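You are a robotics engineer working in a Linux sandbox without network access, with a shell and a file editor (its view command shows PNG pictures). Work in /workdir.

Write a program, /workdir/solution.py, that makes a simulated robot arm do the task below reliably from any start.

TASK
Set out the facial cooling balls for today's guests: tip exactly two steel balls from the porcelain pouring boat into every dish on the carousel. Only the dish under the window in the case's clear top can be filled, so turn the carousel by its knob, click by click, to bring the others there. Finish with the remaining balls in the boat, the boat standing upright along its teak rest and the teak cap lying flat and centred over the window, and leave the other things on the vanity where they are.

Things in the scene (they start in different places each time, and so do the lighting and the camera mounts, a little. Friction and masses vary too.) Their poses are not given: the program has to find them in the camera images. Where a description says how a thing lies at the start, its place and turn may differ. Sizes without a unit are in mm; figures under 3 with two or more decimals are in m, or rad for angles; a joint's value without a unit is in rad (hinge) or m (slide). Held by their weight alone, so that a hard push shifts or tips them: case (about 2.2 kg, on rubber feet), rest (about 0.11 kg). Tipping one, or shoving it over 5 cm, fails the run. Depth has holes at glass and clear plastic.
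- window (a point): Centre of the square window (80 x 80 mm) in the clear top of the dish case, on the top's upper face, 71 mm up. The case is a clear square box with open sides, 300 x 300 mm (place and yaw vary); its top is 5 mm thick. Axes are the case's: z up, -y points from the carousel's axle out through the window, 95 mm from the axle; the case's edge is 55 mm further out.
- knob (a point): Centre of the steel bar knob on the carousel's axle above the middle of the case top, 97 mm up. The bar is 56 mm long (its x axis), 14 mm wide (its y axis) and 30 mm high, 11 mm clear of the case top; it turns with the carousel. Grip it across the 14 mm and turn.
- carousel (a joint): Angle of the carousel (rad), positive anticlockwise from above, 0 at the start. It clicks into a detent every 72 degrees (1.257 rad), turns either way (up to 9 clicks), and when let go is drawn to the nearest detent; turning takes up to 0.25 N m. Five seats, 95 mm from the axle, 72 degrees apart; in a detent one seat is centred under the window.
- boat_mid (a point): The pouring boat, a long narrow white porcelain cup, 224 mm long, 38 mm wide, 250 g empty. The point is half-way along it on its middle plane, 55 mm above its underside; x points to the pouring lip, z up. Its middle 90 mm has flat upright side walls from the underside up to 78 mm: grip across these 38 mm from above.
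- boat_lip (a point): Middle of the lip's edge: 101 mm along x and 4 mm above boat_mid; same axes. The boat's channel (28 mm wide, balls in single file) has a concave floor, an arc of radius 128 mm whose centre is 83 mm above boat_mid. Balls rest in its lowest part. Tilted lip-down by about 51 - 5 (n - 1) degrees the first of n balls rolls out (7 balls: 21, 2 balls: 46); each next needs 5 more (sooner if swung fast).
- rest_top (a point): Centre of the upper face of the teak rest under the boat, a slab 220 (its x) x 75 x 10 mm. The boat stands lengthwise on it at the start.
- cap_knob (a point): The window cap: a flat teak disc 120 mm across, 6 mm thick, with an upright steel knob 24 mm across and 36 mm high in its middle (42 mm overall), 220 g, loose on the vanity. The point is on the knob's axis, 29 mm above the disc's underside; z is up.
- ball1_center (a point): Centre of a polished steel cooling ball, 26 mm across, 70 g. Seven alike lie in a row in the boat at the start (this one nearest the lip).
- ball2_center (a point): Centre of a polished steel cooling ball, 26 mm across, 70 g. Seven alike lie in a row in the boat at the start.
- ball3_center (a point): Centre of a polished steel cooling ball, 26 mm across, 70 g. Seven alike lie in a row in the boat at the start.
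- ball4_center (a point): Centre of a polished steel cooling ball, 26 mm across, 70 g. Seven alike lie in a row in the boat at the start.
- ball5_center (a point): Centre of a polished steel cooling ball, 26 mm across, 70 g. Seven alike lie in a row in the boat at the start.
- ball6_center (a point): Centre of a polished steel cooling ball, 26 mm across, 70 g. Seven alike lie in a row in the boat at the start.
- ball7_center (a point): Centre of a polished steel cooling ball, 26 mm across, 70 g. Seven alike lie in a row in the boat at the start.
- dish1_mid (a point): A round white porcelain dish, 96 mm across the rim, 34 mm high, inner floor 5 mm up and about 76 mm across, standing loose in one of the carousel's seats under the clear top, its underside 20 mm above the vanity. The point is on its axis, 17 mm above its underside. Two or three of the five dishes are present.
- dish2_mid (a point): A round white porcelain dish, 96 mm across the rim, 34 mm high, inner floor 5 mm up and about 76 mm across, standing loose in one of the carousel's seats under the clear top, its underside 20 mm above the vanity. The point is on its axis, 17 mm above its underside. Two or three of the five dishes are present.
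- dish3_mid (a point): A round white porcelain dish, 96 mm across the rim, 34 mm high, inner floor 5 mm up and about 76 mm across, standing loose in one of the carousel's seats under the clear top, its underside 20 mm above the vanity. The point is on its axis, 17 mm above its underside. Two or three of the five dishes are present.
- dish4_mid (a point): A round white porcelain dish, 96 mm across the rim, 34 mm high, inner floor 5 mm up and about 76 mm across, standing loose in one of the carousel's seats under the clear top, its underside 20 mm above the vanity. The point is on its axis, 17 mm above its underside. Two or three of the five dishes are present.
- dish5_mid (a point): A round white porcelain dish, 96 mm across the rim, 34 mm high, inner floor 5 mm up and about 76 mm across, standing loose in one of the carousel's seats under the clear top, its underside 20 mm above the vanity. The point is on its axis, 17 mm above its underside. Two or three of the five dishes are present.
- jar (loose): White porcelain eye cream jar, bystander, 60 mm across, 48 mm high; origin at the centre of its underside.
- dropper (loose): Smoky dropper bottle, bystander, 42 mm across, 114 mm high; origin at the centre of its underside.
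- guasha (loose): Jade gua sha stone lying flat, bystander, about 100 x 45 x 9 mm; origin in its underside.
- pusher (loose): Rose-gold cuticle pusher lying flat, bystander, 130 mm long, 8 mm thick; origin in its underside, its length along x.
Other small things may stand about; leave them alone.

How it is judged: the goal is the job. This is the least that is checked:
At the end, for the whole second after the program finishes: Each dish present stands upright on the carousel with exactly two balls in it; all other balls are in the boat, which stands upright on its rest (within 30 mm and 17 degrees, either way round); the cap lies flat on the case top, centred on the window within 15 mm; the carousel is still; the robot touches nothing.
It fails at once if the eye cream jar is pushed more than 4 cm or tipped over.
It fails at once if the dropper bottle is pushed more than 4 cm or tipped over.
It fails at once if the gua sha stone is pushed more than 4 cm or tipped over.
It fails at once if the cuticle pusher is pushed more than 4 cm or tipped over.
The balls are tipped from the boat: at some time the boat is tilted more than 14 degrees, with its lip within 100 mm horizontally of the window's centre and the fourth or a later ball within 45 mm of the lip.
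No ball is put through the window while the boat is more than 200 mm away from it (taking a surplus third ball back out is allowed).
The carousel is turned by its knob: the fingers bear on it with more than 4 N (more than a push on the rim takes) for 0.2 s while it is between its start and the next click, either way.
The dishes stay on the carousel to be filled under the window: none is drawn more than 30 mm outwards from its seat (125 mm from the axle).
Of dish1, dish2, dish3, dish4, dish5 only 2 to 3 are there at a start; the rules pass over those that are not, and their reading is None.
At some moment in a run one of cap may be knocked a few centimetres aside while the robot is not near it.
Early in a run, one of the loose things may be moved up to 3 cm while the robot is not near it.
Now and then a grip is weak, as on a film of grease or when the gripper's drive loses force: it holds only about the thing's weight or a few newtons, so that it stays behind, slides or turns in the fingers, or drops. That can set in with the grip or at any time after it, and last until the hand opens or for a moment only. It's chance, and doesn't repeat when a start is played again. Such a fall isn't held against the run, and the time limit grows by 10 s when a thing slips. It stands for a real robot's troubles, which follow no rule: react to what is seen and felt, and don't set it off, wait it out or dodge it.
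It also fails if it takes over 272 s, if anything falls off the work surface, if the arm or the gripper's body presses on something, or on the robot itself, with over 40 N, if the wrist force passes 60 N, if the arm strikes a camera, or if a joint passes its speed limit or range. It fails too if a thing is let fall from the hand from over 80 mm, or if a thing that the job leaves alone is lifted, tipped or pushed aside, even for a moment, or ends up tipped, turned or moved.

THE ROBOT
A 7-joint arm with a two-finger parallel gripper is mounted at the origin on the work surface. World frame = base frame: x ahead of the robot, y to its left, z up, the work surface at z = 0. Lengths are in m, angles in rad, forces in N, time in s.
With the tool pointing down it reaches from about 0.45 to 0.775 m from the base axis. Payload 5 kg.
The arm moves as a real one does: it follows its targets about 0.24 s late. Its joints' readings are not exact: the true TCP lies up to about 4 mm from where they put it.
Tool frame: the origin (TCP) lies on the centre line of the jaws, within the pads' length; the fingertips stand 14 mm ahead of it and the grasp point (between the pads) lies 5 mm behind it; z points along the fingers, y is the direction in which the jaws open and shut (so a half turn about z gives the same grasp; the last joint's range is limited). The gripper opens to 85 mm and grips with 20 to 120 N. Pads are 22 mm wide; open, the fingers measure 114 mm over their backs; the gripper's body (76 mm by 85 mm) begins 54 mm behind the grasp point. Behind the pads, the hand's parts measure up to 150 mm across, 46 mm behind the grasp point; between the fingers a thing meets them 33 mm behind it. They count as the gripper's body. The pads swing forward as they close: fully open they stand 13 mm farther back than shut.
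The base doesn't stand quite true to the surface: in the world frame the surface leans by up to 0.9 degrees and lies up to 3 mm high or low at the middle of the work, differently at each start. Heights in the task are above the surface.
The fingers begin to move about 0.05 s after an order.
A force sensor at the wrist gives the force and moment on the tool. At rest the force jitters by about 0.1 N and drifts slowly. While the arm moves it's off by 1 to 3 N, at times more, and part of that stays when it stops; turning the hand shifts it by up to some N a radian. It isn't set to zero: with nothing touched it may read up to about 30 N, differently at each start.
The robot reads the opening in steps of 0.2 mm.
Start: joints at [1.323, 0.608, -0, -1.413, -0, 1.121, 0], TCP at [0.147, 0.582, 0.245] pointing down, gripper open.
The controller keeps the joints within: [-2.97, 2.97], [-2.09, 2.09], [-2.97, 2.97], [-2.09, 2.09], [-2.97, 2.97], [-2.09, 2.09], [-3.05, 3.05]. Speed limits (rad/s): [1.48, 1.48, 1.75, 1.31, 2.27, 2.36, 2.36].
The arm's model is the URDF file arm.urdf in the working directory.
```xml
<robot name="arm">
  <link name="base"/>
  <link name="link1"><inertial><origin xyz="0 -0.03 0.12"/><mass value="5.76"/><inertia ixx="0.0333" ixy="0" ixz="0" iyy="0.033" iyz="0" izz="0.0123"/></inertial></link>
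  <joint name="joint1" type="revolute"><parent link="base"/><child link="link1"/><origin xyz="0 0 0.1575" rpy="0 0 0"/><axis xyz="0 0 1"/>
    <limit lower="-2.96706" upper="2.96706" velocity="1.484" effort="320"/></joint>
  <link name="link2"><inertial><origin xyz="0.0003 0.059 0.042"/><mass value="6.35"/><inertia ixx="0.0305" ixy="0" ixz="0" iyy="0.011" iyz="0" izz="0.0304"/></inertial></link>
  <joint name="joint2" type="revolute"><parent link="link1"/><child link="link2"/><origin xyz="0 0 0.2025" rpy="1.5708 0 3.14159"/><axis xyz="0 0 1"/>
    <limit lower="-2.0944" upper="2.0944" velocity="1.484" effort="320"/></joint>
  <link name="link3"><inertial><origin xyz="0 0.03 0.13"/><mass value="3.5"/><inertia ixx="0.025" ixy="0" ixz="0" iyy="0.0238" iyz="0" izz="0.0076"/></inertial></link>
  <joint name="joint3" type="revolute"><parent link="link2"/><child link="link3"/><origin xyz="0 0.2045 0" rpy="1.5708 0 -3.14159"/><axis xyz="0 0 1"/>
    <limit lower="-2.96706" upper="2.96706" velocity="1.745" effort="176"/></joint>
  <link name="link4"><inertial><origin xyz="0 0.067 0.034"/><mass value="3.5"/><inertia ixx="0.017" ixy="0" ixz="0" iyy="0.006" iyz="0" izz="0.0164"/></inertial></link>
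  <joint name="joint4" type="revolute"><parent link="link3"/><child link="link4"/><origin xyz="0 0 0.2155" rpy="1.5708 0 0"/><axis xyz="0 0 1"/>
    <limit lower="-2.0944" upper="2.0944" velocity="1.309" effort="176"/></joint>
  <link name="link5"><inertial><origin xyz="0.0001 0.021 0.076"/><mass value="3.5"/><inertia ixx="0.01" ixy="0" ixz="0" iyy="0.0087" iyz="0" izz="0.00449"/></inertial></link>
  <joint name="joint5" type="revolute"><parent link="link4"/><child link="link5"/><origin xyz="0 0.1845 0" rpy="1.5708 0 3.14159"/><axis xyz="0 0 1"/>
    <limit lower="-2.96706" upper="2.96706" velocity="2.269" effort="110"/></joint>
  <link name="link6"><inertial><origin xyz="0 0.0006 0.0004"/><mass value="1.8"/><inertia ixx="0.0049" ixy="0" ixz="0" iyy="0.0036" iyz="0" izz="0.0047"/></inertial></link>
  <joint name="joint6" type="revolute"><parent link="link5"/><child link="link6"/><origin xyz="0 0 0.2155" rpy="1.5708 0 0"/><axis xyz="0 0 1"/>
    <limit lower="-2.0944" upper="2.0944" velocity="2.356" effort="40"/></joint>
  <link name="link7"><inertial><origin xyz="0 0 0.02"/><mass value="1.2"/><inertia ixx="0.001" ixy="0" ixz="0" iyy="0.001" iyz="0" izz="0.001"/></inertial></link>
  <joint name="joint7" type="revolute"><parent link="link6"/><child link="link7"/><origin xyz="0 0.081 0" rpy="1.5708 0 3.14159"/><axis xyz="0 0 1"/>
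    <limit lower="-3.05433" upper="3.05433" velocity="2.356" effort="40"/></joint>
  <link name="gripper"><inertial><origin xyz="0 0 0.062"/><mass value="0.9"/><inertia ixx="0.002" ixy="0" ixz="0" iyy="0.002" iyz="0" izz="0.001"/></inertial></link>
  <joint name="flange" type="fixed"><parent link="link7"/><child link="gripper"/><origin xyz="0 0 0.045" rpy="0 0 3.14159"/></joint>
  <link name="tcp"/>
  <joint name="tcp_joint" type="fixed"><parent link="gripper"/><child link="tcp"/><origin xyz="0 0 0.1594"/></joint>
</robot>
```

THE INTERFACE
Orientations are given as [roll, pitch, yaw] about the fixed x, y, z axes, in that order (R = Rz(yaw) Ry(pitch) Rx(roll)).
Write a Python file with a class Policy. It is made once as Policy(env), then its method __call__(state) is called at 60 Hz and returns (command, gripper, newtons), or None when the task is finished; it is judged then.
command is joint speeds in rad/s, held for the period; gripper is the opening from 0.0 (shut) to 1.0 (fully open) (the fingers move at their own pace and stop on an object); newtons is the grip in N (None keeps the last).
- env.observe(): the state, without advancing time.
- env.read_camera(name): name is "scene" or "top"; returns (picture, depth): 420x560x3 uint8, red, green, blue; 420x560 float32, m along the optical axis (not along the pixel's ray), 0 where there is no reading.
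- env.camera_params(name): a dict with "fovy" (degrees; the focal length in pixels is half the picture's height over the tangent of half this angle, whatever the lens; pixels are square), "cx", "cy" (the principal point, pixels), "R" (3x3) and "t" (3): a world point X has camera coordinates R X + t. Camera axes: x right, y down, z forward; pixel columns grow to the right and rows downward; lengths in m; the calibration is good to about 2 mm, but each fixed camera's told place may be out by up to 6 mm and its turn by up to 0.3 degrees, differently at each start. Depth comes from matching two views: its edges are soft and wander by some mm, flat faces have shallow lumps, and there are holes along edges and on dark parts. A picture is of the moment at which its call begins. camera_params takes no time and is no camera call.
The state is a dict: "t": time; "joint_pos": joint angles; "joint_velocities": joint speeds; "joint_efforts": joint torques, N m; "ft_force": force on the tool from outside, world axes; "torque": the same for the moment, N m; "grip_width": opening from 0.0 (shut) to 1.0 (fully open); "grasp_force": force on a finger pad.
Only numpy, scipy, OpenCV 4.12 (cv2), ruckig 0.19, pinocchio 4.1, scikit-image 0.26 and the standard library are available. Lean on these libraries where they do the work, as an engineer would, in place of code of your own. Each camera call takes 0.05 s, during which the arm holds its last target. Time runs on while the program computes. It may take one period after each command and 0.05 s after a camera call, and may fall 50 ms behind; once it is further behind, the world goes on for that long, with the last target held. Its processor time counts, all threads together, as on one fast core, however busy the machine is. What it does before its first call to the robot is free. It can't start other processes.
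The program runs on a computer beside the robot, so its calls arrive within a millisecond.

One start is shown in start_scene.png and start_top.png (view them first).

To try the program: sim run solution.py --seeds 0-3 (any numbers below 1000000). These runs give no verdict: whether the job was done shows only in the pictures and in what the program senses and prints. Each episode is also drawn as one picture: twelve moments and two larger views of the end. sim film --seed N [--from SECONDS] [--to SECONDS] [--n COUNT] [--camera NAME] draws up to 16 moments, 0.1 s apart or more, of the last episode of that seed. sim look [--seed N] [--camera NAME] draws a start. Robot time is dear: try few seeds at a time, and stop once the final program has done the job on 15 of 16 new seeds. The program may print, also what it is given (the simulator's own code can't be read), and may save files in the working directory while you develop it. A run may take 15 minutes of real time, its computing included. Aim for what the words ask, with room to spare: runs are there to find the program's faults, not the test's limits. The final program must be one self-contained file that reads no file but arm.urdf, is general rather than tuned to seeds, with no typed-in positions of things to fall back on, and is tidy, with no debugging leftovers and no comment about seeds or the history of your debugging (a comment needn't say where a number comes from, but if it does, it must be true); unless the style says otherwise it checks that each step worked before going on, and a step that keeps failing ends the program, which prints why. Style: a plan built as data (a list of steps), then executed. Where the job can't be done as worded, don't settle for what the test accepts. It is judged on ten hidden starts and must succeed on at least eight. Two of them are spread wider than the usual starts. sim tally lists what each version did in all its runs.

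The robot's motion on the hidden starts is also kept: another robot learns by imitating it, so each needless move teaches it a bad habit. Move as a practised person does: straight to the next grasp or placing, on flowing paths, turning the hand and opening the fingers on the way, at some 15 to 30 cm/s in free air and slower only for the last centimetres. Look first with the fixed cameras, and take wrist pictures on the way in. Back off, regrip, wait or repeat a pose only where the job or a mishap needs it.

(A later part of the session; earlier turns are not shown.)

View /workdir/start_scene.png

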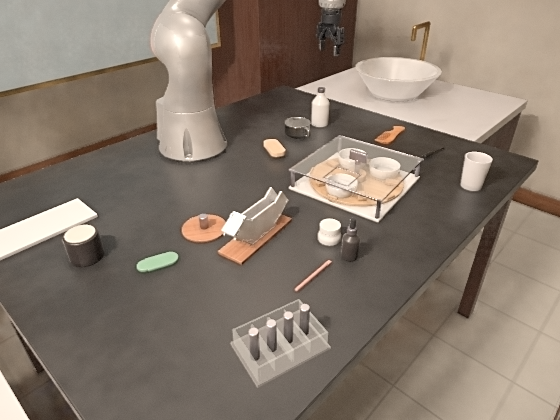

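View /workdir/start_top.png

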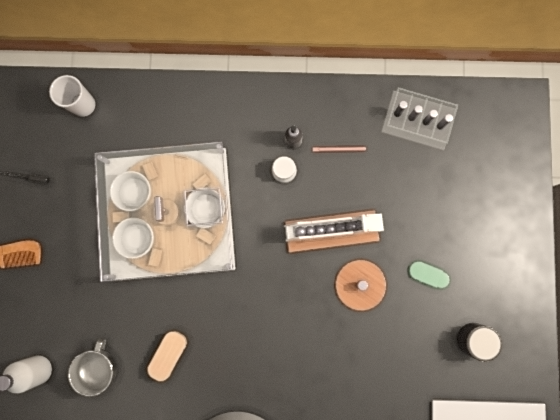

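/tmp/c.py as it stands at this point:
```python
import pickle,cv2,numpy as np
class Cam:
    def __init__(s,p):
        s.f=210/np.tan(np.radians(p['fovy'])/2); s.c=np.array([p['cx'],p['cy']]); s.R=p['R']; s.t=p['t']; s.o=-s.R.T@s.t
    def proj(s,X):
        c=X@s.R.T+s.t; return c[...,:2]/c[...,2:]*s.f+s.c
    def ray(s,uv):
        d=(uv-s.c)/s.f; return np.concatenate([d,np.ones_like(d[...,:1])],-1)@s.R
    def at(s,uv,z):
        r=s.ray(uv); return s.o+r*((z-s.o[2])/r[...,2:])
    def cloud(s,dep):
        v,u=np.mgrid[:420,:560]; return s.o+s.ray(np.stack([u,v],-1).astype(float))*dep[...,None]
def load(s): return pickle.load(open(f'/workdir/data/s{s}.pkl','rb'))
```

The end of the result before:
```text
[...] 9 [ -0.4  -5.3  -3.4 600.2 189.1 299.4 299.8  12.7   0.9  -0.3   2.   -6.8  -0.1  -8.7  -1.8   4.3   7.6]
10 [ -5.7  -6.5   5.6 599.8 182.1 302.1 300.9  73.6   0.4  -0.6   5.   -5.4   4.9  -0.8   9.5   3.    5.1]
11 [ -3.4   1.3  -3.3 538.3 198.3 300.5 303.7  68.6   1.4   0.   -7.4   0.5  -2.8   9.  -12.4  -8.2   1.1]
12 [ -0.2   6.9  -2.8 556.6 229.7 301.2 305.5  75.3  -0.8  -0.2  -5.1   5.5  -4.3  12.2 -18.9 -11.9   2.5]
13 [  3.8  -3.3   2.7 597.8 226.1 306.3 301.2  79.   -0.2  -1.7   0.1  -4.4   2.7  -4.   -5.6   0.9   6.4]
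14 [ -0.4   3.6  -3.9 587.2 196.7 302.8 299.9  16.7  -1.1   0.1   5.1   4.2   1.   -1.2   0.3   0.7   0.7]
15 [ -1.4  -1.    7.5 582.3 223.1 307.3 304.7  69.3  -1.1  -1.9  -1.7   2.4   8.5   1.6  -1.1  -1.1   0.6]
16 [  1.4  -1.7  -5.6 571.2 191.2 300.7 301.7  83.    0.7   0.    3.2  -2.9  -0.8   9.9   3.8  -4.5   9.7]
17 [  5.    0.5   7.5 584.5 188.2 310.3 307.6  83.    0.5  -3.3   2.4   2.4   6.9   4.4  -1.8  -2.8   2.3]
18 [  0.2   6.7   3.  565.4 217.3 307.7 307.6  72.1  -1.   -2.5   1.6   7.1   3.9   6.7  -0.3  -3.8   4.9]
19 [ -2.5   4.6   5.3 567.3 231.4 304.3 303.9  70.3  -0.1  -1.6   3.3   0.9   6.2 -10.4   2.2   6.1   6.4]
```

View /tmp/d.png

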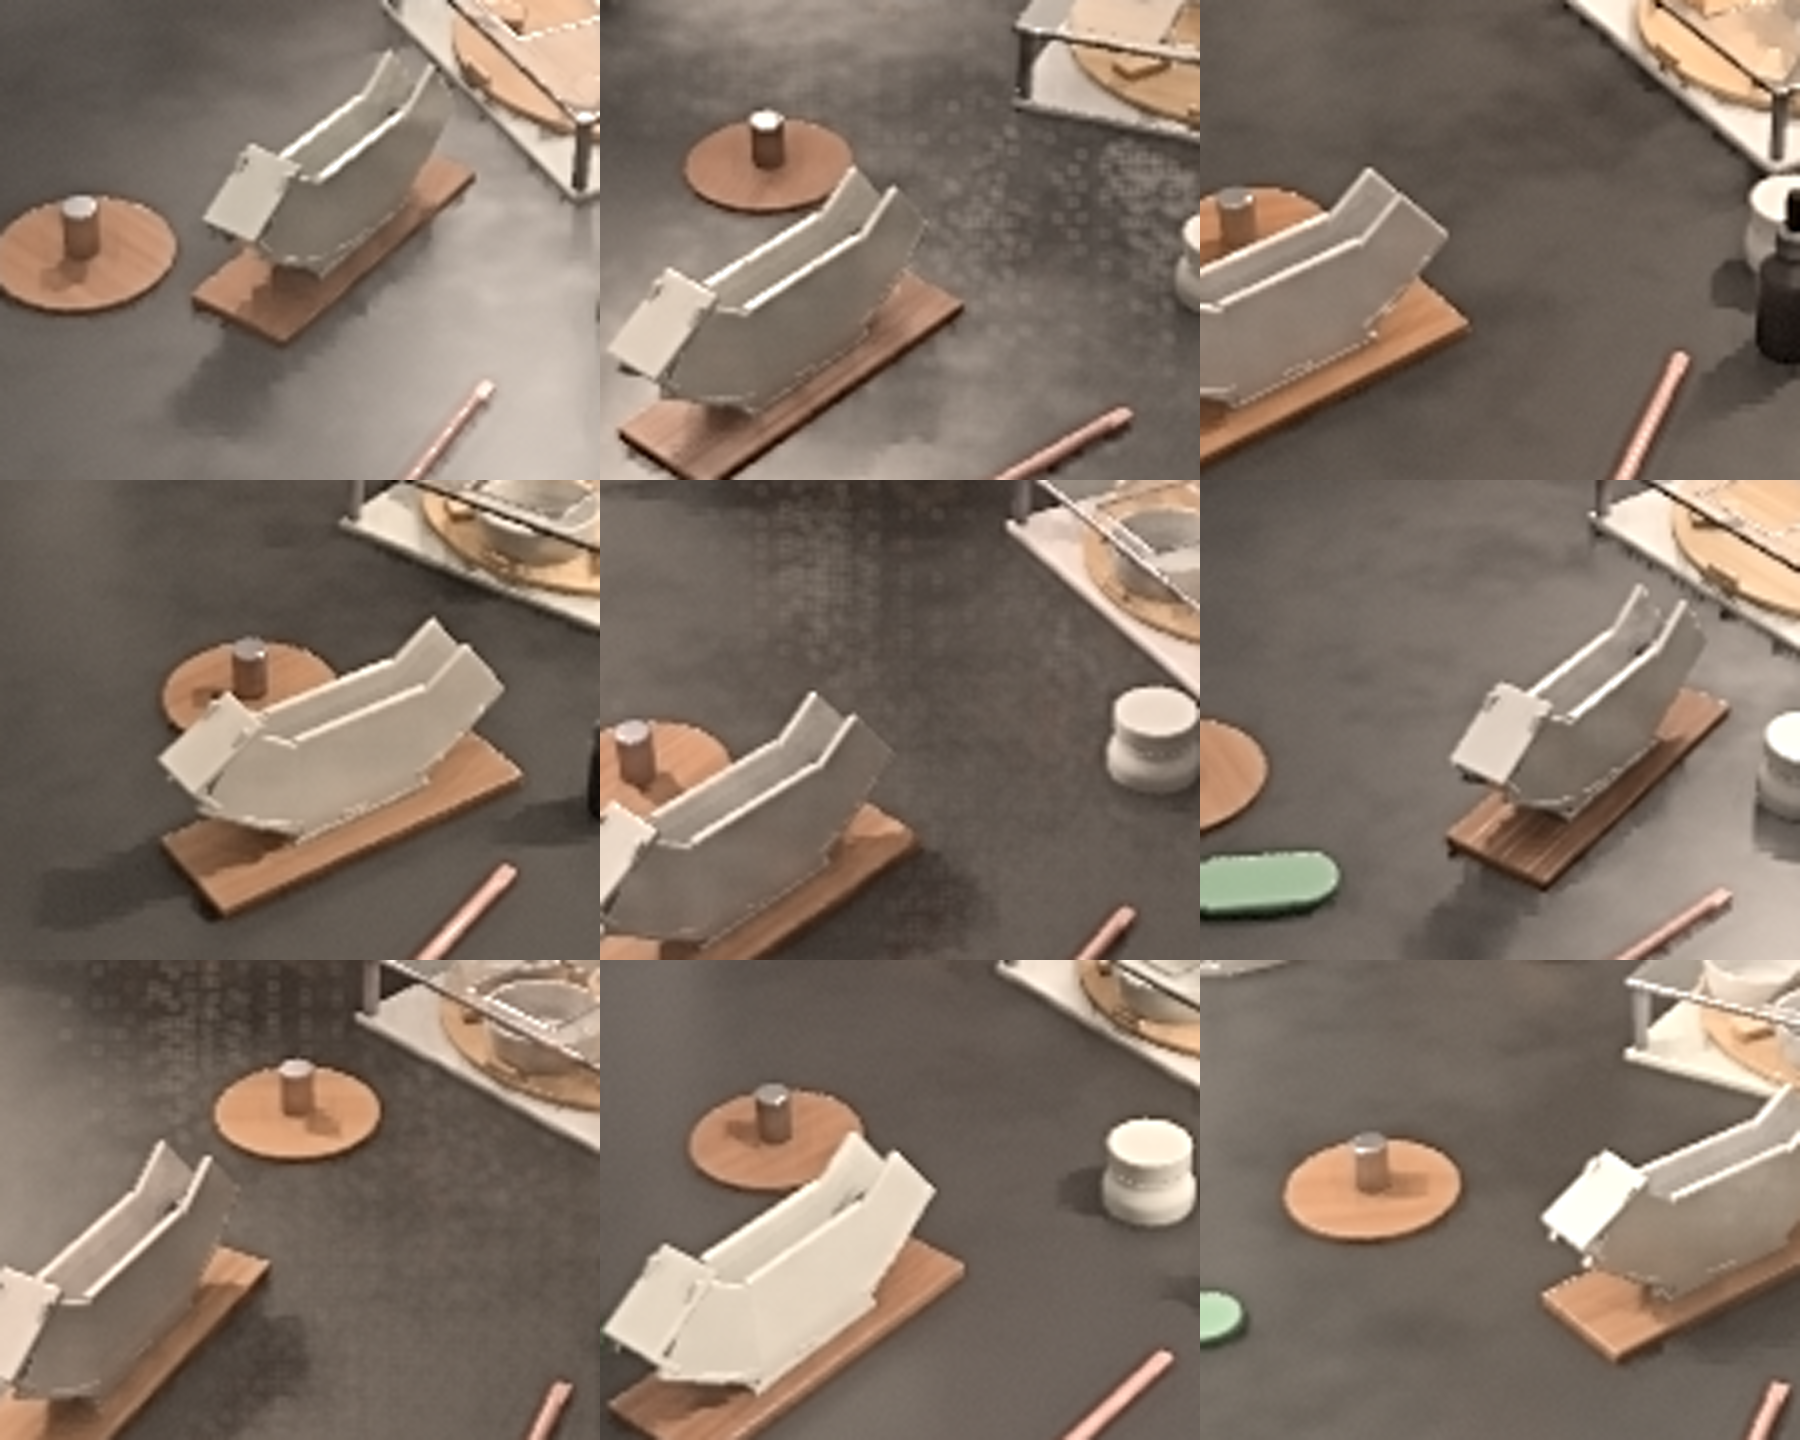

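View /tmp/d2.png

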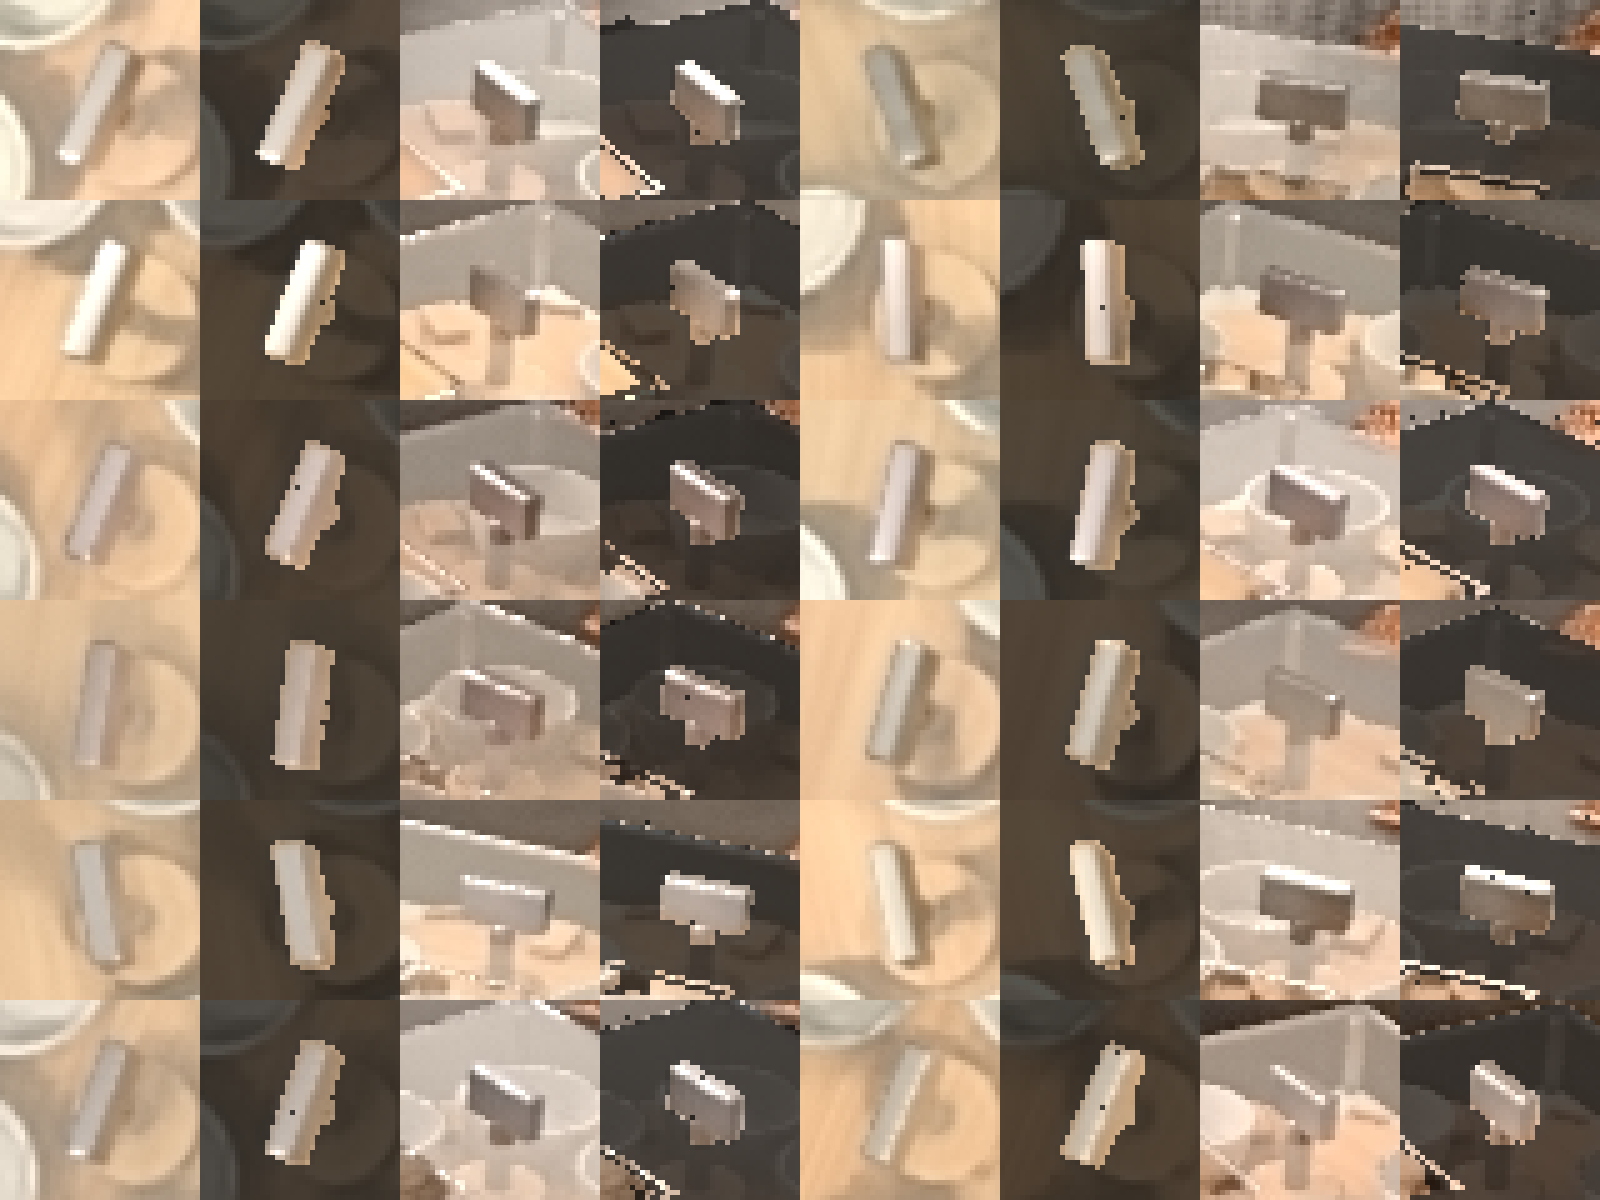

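```bash
cd /workdir; cat > /tmp/f.py <<'E'
import sys; sys.path.insert(0,'/tmp')
from c import *
np.set_printoptions(precision=1,suppress=True,linewidth=200)
tiles=[];HS=[];side=[]
for s in range(20):
    d=load(s); cam=Cam(d['top_p']); im,dep=d['top'][0]; X=cam.cloud(dep)
    f=im.astype(float); red=(f[...,0]-f[...,2])/(f.sum(-1)+1); rg=(f[...,0]-f[...,1])/(f.sum(-1)+1)
    m=(dep>0)&(abs(X[...,2])<.03)&(X[...,0]>.3)&(X[...,0]<.85)&(abs(X[...,1])<.45)
    P=X[m]; A=np.c_[np.ones(len(P)),P[:,0]-.6,P[:,1]]; k=np.ones(len(P),bool)
    for th in (.01,.006,.005,.005):
        c=np.linalg.lstsq(A[k],P[k,2],rcond=None)[0]; k=abs(A@c-P[:,2])<th
    H=X[...,2]-c[0]-c[1]*(X[...,0]-.6)-c[2]*X[...,1]; H[dep==0]=0
    v,u=np.mgrid[:420,:560]; W=cam.at(np.stack([u,v],-1).astype(float),H[...,None])
    b=cv2.morphologyEx((H>.035).astype(np.uint8),cv2.MORPH_CLOSE,np.ones((3,3)))
    N,l,st,ce=cv2.connectedComponentsWithStats(b)
    for i in range(1,N):
        if st[i,4]<500: continue
        p=W[(l==i)&(H>.035)][:,:2]*1e3; r=cv2.minAreaRect(p.astype(np.float32))
        if 190<max(r[1])<260 and min(r[1])<70: break
    a=np.radians(r[2]+(0 if r[1][0]>r[1][1] else 90)); a=a%np.pi
    ex=np.array([np.cos(a),np.sin(a),0]); ey=np.array([-np.sin(a),np.cos(a),0]); o=np.array([*r[0],0])/1e3
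    print(s,np.array([*r[0],*r[1],np.degrees(a)]))
    gy,gx=np.mgrid[-.06:.06:.001,-.14:.14:.001]
    def ort(z,img):
        uv=cam.proj(o+gx[...,None]*ex+gy[...,None]*ey+[0,0,z]).astype(np.float32); return cv2.remap(img,uv[...,0],uv[...,1],cv2.INTER_CUBIC)
    t=np.hstack([ort(.01,im),ort(.088,im)])[...,::-1].copy()
    t[60,::4]=(0,255,0); t[::4,[30,140,250,420]]=(0,255,0)
    tiles.append(t)
    m=(l==i)&(H>.02); q=W[m]-o; HS.append(np.c_[q@ex,q@ey,q[:,2]])
    cs=Cam(d['scene_p']); gz,gx=np.mgrid[.14:-.02:-.001,-.14:.14:.001]
    uv=cs.proj(o+gx[...,None]*ex-.019*ey+gz[...,None]*[0,0,1]).astype(np.float32)
    t=cv2.remap(np.mean([x[0] for x in d['scene']],0).astype(np.uint8),uv[...,0],uv[...,1],cv2.INTER_CUBIC)[...,::-1].copy(); side.append(cv2.resize(t,None,fx=3,fy=3))
cv2.imwrite('/tmp/d.png',np.vstack([np.hstack(tiles[i:i+3]) for i in range(0,18,3)]))
cv2.imwrite('/tmp/d2.png',np.vstack([np.hstack([side[i] for i in j]) for j in ((3,7),(8,10),(15,16))]))
Q=np.vstack(HS)*1e3
for x in range(-115,115,10):
    m=(Q[:,0]>x)&(Q[:,0]<x+10); print(x+5,np.percentile(Q[m,2],[10,50,90]))
E
python /tmp/f.py
```

View /tmp/d.png

View /tmp/d2.png

```text
0 [ 579.7 -148.5   52.7  230.3   94.2]
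1 [ 586.7 -299.5  233.1   54.5   88.9]
2 [ 556.1 -359.8  233.2   52.2   83.8]
3 [ 645.9 -242.5  234.6   63.8   78.9]
4 [ 585.5 -347.2   60.7  225.9   90.7]
5 [ 637.8 -167.9   55.4  235.2   95.8]
6 [ 570.1 -346.3   51.   232.1  102.7]
7 [ 599.4 -331.7   54.6  236.    91.8]
8 [ 677.  -126.7  229.8   58.8   78.6]
9 [ 600.1 -253.5  233.4   55.1   85.4]
10 [ 537.9 -193.4  235.4   54.9   76.8]
11 [ 627.5 -257.9  230.2   60.5   85.9]
12 [ 570.6 -221.2   52.1  221.8   97.6]
13 [ 646.1 -232.4   59.5  235.    91.8]
14 [ 571.  -211.1   52.8  223.8  107.4]
15 [ 589.1 -214.   228.    54.4   84.4]
16 [ 583.9 -195.8  237.    57.    72.1]
17 [ 594.2 -282.9  228.5   53.9   86.7]
18 [ 518.1 -169.9  228.2   49.4   86.2]
19 [ 592.4 -166.6   51.4  233.7   92.8]
-110 [40. 59. 75.]
-100 [57.6 79.2 89.2]
-90 [62.8 88.5 95.5]
-80 [ 65.3  94.1 100.8]
-70 [ 62.1  99.  105. ]
-60 [ 58.1  84.6 103.8]
-50 [50.4 62.7 80.5]
-40 [48.  57.4 68.6]
-30 [42.5 54.1 67.3]
-20 [41.3 51.4 66.4]
-10 [39.1 50.7 65.6]
0 [37.9 49.5 64.9]
10 [39.7 49.6 64.9]
20 [38.3 49.6 65.2]
30 [40.6 51.4 65.9]
40 [42.  52.4 66.5]
50 [43.7 53.9 66.2]
60 [48.6 57.7 68.8]
70 [52.6 64.  74.6]
80 [57.4 69.2 80. ]
90 [55.9 67.2 79. ]
100 [52.6 62.1 70.1]
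110 [40.5 56.  64.1]
```

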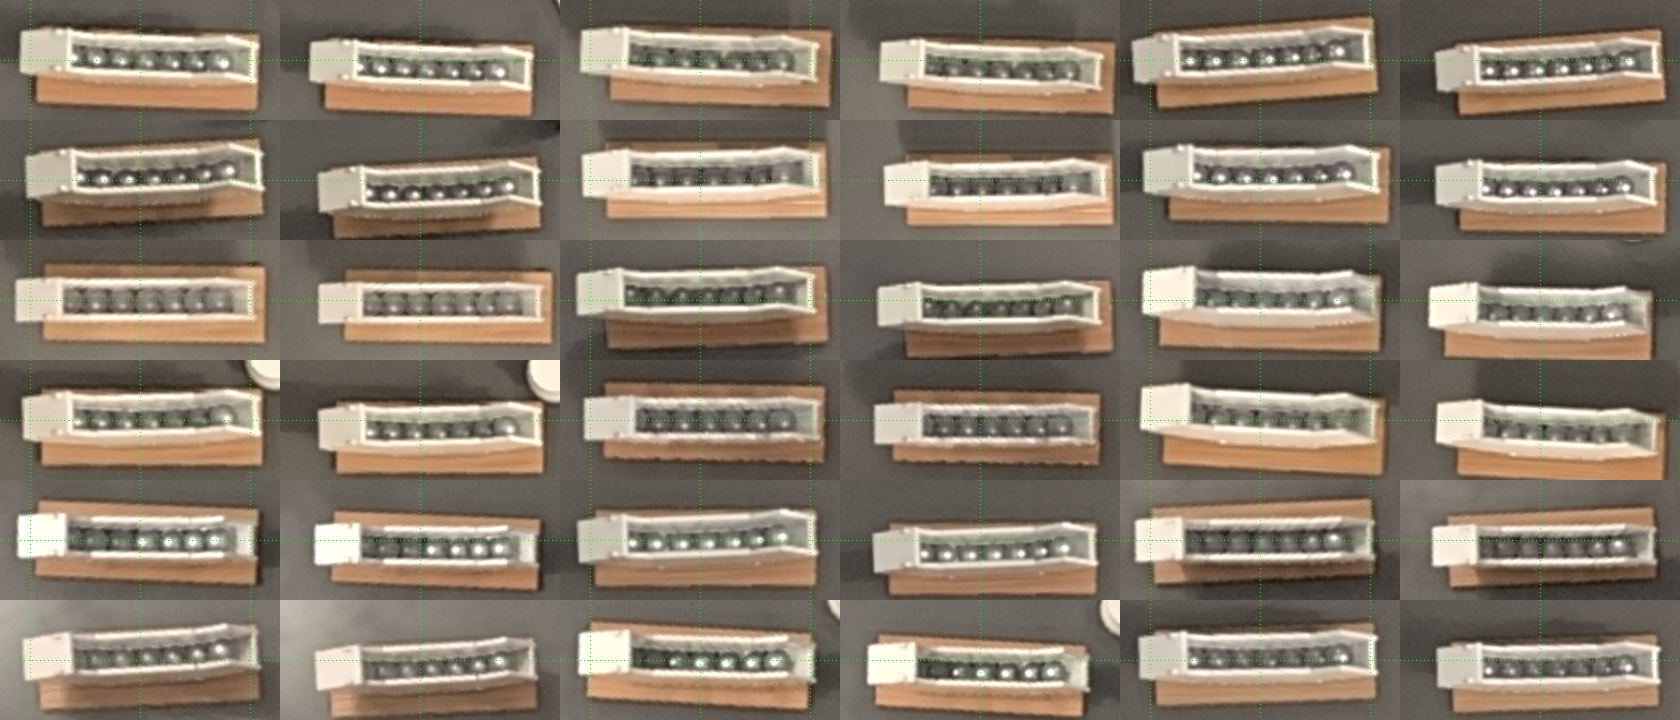

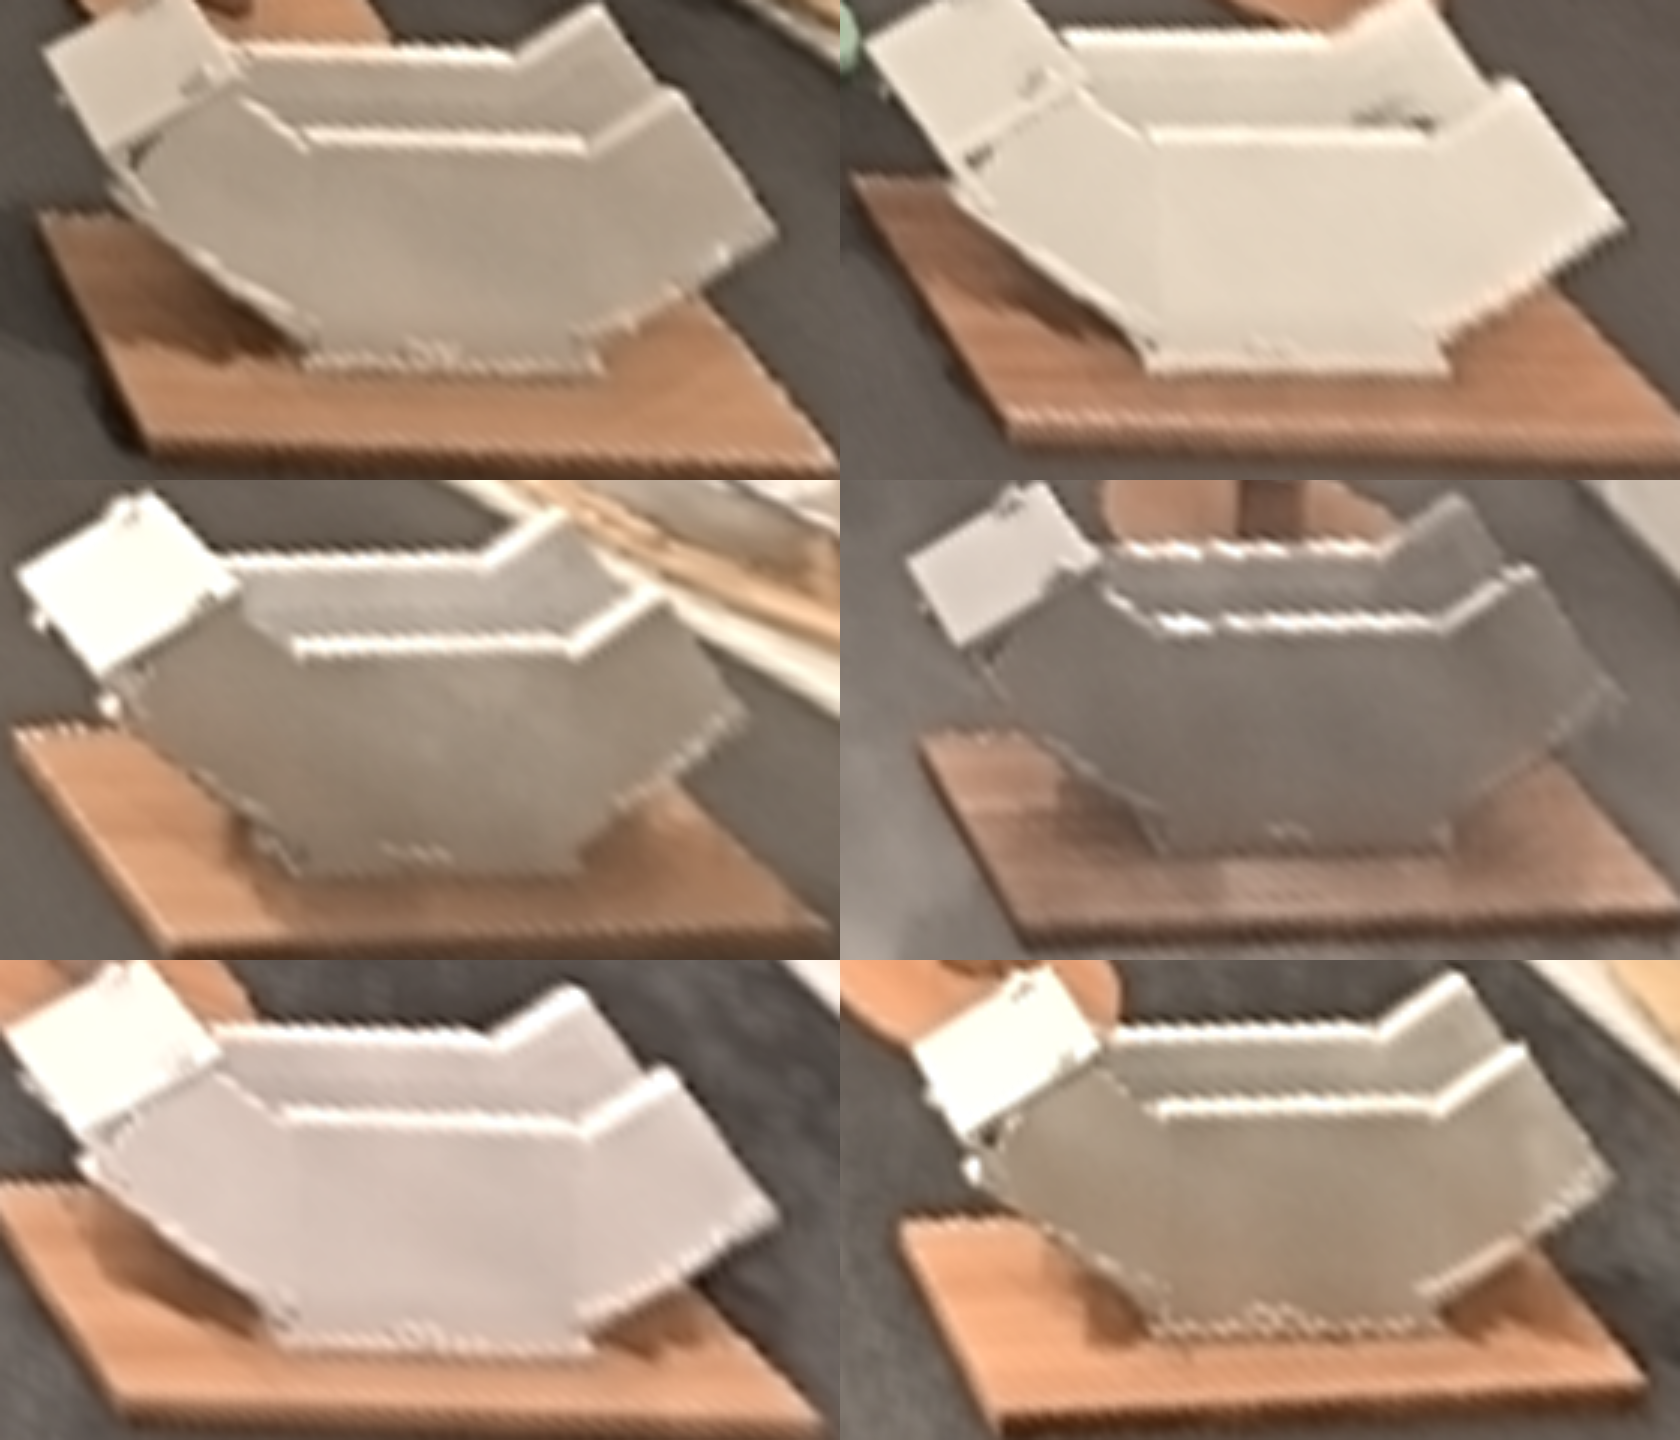

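```bash
cd /workdir; cat > core0.py <<'E'
import numpy as np, cv2, pickle
import pinocchio as pin
DT=1/60
def rot(yaw,tilt=0.):
    return pin.rpy.rpyToMatrix(0.,tilt,yaw)
DOWN=np.diag([1.,-1,-1])
class Cam:
    def __init__(s,p):
        s.f=210/np.tan(np.radians(p['fovy'])/2); s.c=np.array([p['cx'],p['cy']]); s.R=p['R']; s.t=p['t']; s.o=-s.R.T@s.t
    def proj(s,X):
        c=X@s.R.T+s.t; return c[...,:2]/c[...,2:]*s.f+s.c
class Policy:
    def __init__(s,env):
        s.m=pin.buildModelFromUrdf('arm.urdf'); s.d=s.m.createData(); s.f=s.m.getFrameId('tcp')
        s.env=env; s.st=env.observe(); s.q=s.st['joint_pos'].copy(); s.g=1.; s.N=80; s.log=[]; s.pics=[]; s.tag=''
        T=s.fk(s.q); s.p=np.r_[T.translation,np.arctan2(T.rotation[1,0],T.rotation[0,0]),0]; print(s.p)
        s.run=s.main()
    def fk(s,q):
        pin.framesForwardKinematics(s.m,s.d,q); return s.d.oMf[s.f].copy()
    def ik(s,p):
        q=s.q.copy(); R=rot(p[3],p[4])@DOWN; k=[0,1,3,4,5,6]
        for _ in range(3):
            T=s.fk(q); e=np.r_[p[:3]-T.translation,pin.log3(R@T.rotation.T)]
            J=pin.computeFrameJacobian(s.m,s.d,q,s.f,pin.LOCAL_WORLD_ALIGNED)[:,k]
            q[k]+=np.linalg.solve(J,e)
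        return q
    def __call__(s,st):
        s.st=st
        try: next(s.run)
        except StopIteration:
            pickle.dump((s.log,s.pics),open('data/exp.pkl','wb')); return None
        q=s.ik(s.p); v=(q-s.q)/DT; s.q=q
        s.log.append(dict(st,p=s.p.copy(),tcp=s.fk(st['joint_pos']).translation,R=s.fk(st['joint_pos']).rotation,qc=q,g=s.g,tag=s.tag))
        return v,s.g,s.N
    def go(s,p,T):
        a=s.p.copy(); p=np.array(p,float); n=int(T*60)
        for i in range(1,n+1):
            u=i/n; s.p=a+(p-a)*(u*u*(3-2*u)); yield
    def wait(s,T):
        for _ in range(int(T*60)): yield
    def pic(s): s.pics.append((s.st['t'],s.tag,s.env.read_camera('top'),s.env.read_camera('scene')))
    def main(s):
        b=np.array([.5755,-.2125]); yaw=np.radians(84.5); win=np.array([.5812,.2212])+.095*np.array([-np.sin(np.radians(20.7)),-np.cos(np.radians(20.7))])
        y0=s.p[3]; ty=yaw+np.pi*np.round((y0-1.7-yaw)/np.pi); sg=np.round(np.cos(ty-yaw))
        b=np.array([.586,-.215])
        yield from s.go([.55,.2,.25,(ty+y0)/2,0],2.)
        yield from s.go([*b,.17,ty,0],2.)
        s.tag='down'
        yield from s.go([*b,.062,ty,0],1.2); yield from s.wait(.5); s.pic()
        s.tag='close'; s.g=0; yield from s.wait(1.5); s.pic()
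        s.tag='lift'; yield from s.go([*b,.15,ty,0],1.2); yield from s.wait(.8); s.pic()
        ex=np.array([np.cos(yaw),np.sin(yaw)])
        prof=np.array([[50,0,0],[111,0,47.]])/1e3-[0,0,.052]
        def pose(th):
            R=rot(0,th); lip=R@np.array([.101,0,.007]); low=(prof@R.T)[:,2].min()
            return np.r_[win-ex*(.012+lip[0]),.071+.012-low,ty,sg*th]
        s.tag='carry'; yield from s.go(pose(np.radians(12)),2.2); yield from s.wait(.5); s.pic()
        s.tag='pour'
        for i in range(60*14): s.p=pose(np.radians(12+3*i/60)); yield
        s.pic(); s.tag='back'; yield from s.go(pose(0),1.5); yield from s.go([*b,.15,ty,0],1.5)
        yield from s.go([*b,.067,ty,0],1); s.tag='set'
        for i in range(60): s.p[2]-=.007/60; yield
        yield from s.wait(.5); s.pic(); s.g=.8;s.tag='open'; yield from s.wait(1)
        yield from s.go([*b,.2,ty,0],1); s.pic()
E
sim run core0.py --seeds 15; ls pics
cat > /tmp/plot.py <<'E'
import numpy as np,cv2
def plot(rows,t,fn,W=1700,h=190,marks=()):
    out=[]
    for name,Y in rows:
        Y=np.array(Y,float).reshape(len(t),-1); im=np.full((h,W,3),255,np.uint8); lo,hi=np.nanmin(Y),np.nanmax(Y); hi+=1e-9
        X=60+(t-t[0])/(t[-1]-t[0])*(W-70)
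        st=1 if t[-1]-t[0]<45 else 5
        for s in range(int(t[0])+1,int(t[-1])+1):
            if s%st: continue
            x=int(60+(s-t[0])/(t[-1]-t[0])*(W-70)); cv2.line(im,(x,0),(x,h),(225,225,225)); cv2.putText(im,str(s),(x,h-2),0,.35,(0,0,0))
        for v in np.linspace(lo,hi,5):
            y=int(h-15-(v-lo)/(hi-lo)*(h-30)); cv2.line(im,(60,y),(W,y),(225,225,225)); cv2.putText(im,f'{v:.3g}',(0,y+3),0,.38,(0,0,0))
        for k in range(Y.shape[1]):
            cv2.polylines(im,[np.c_[X,h-15-(Y[:,k]-lo)/(hi-lo)*(h-30)].astype(np.int32)],False,[(0,0,220),(0,150,0),(220,0,0),(0,0,0),(200,0,200),(0,180,220),(200,200,0)][k],1,cv2.LINE_AA)
        cv2.putText(im,name,(70,12),0,.5,(0,0,0)); out.append(im)
    cv2.imwrite(fn,np.vstack(out))
E
cat > /tmp/p.py <<'E'
import sys; sys.path.insert(0,'/tmp')
from plot import *; import pickle
L,P=pickle.load(open('data/exp.pkl','rb')); g=lambda k:np.array([l[k] for l in L]); t=g('t')
F=g('ft_force')-g('ft_force')[0]; M=g('torque')-g('torque')[0]
plot([('F',F),('M',M),('err mm',(g('tcp')-g('p')[:,:3])*1e3),('w',g('grip_width')*85),('gf',g('grasp_force')),('q',g('joint_pos'))],t,'/tmp/d.png')
m=g('tag')=='pour'; tilt=np.degrees(np.arccos(-g('R')[:,2,2]))
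plot([('Fz',F[m,2]),('Fxy',F[m,:2]-F[m,:2][0]),('Mx',M[m,0]),('Myz',M[m,1:]-M[m,1:][0]),('tilt',tilt[m])],t[m],'/tmp/d2.png',h=230)
E
python /tmp/p.py
```

View /tmp/d.png

View /tmp/d2.png

```text
seed 15: stopped at 31.62 s: the force at the wrist passed 60 N (31.62 s)
  peaks (forces smoothed over 0.04 s; joint_speed as a share of its limit): {'wrist_N': 60.15, 'joint_speed': 0.52}
  printed:
    [0.14717349 0.58165952 0.24532157 1.32297586 0.        ]
seed 15 drawn, picture: /workdir/pics/film_21_15.png
1 run
film_21_15.png
Traceback (most recent call last):
  File "/tmp/p.py", line 3, in <module>
    L,P=pickle.load(open('data/exp.pkl','rb')); g=lambda k:np.array([l[k] for l in L]); t=g('t')
                    ~~~~^^^^^^^^^^^^^^^^^^^^^
FileNotFoundError: [Errno 2] No such file or directory: 'data/exp.pkl'
```

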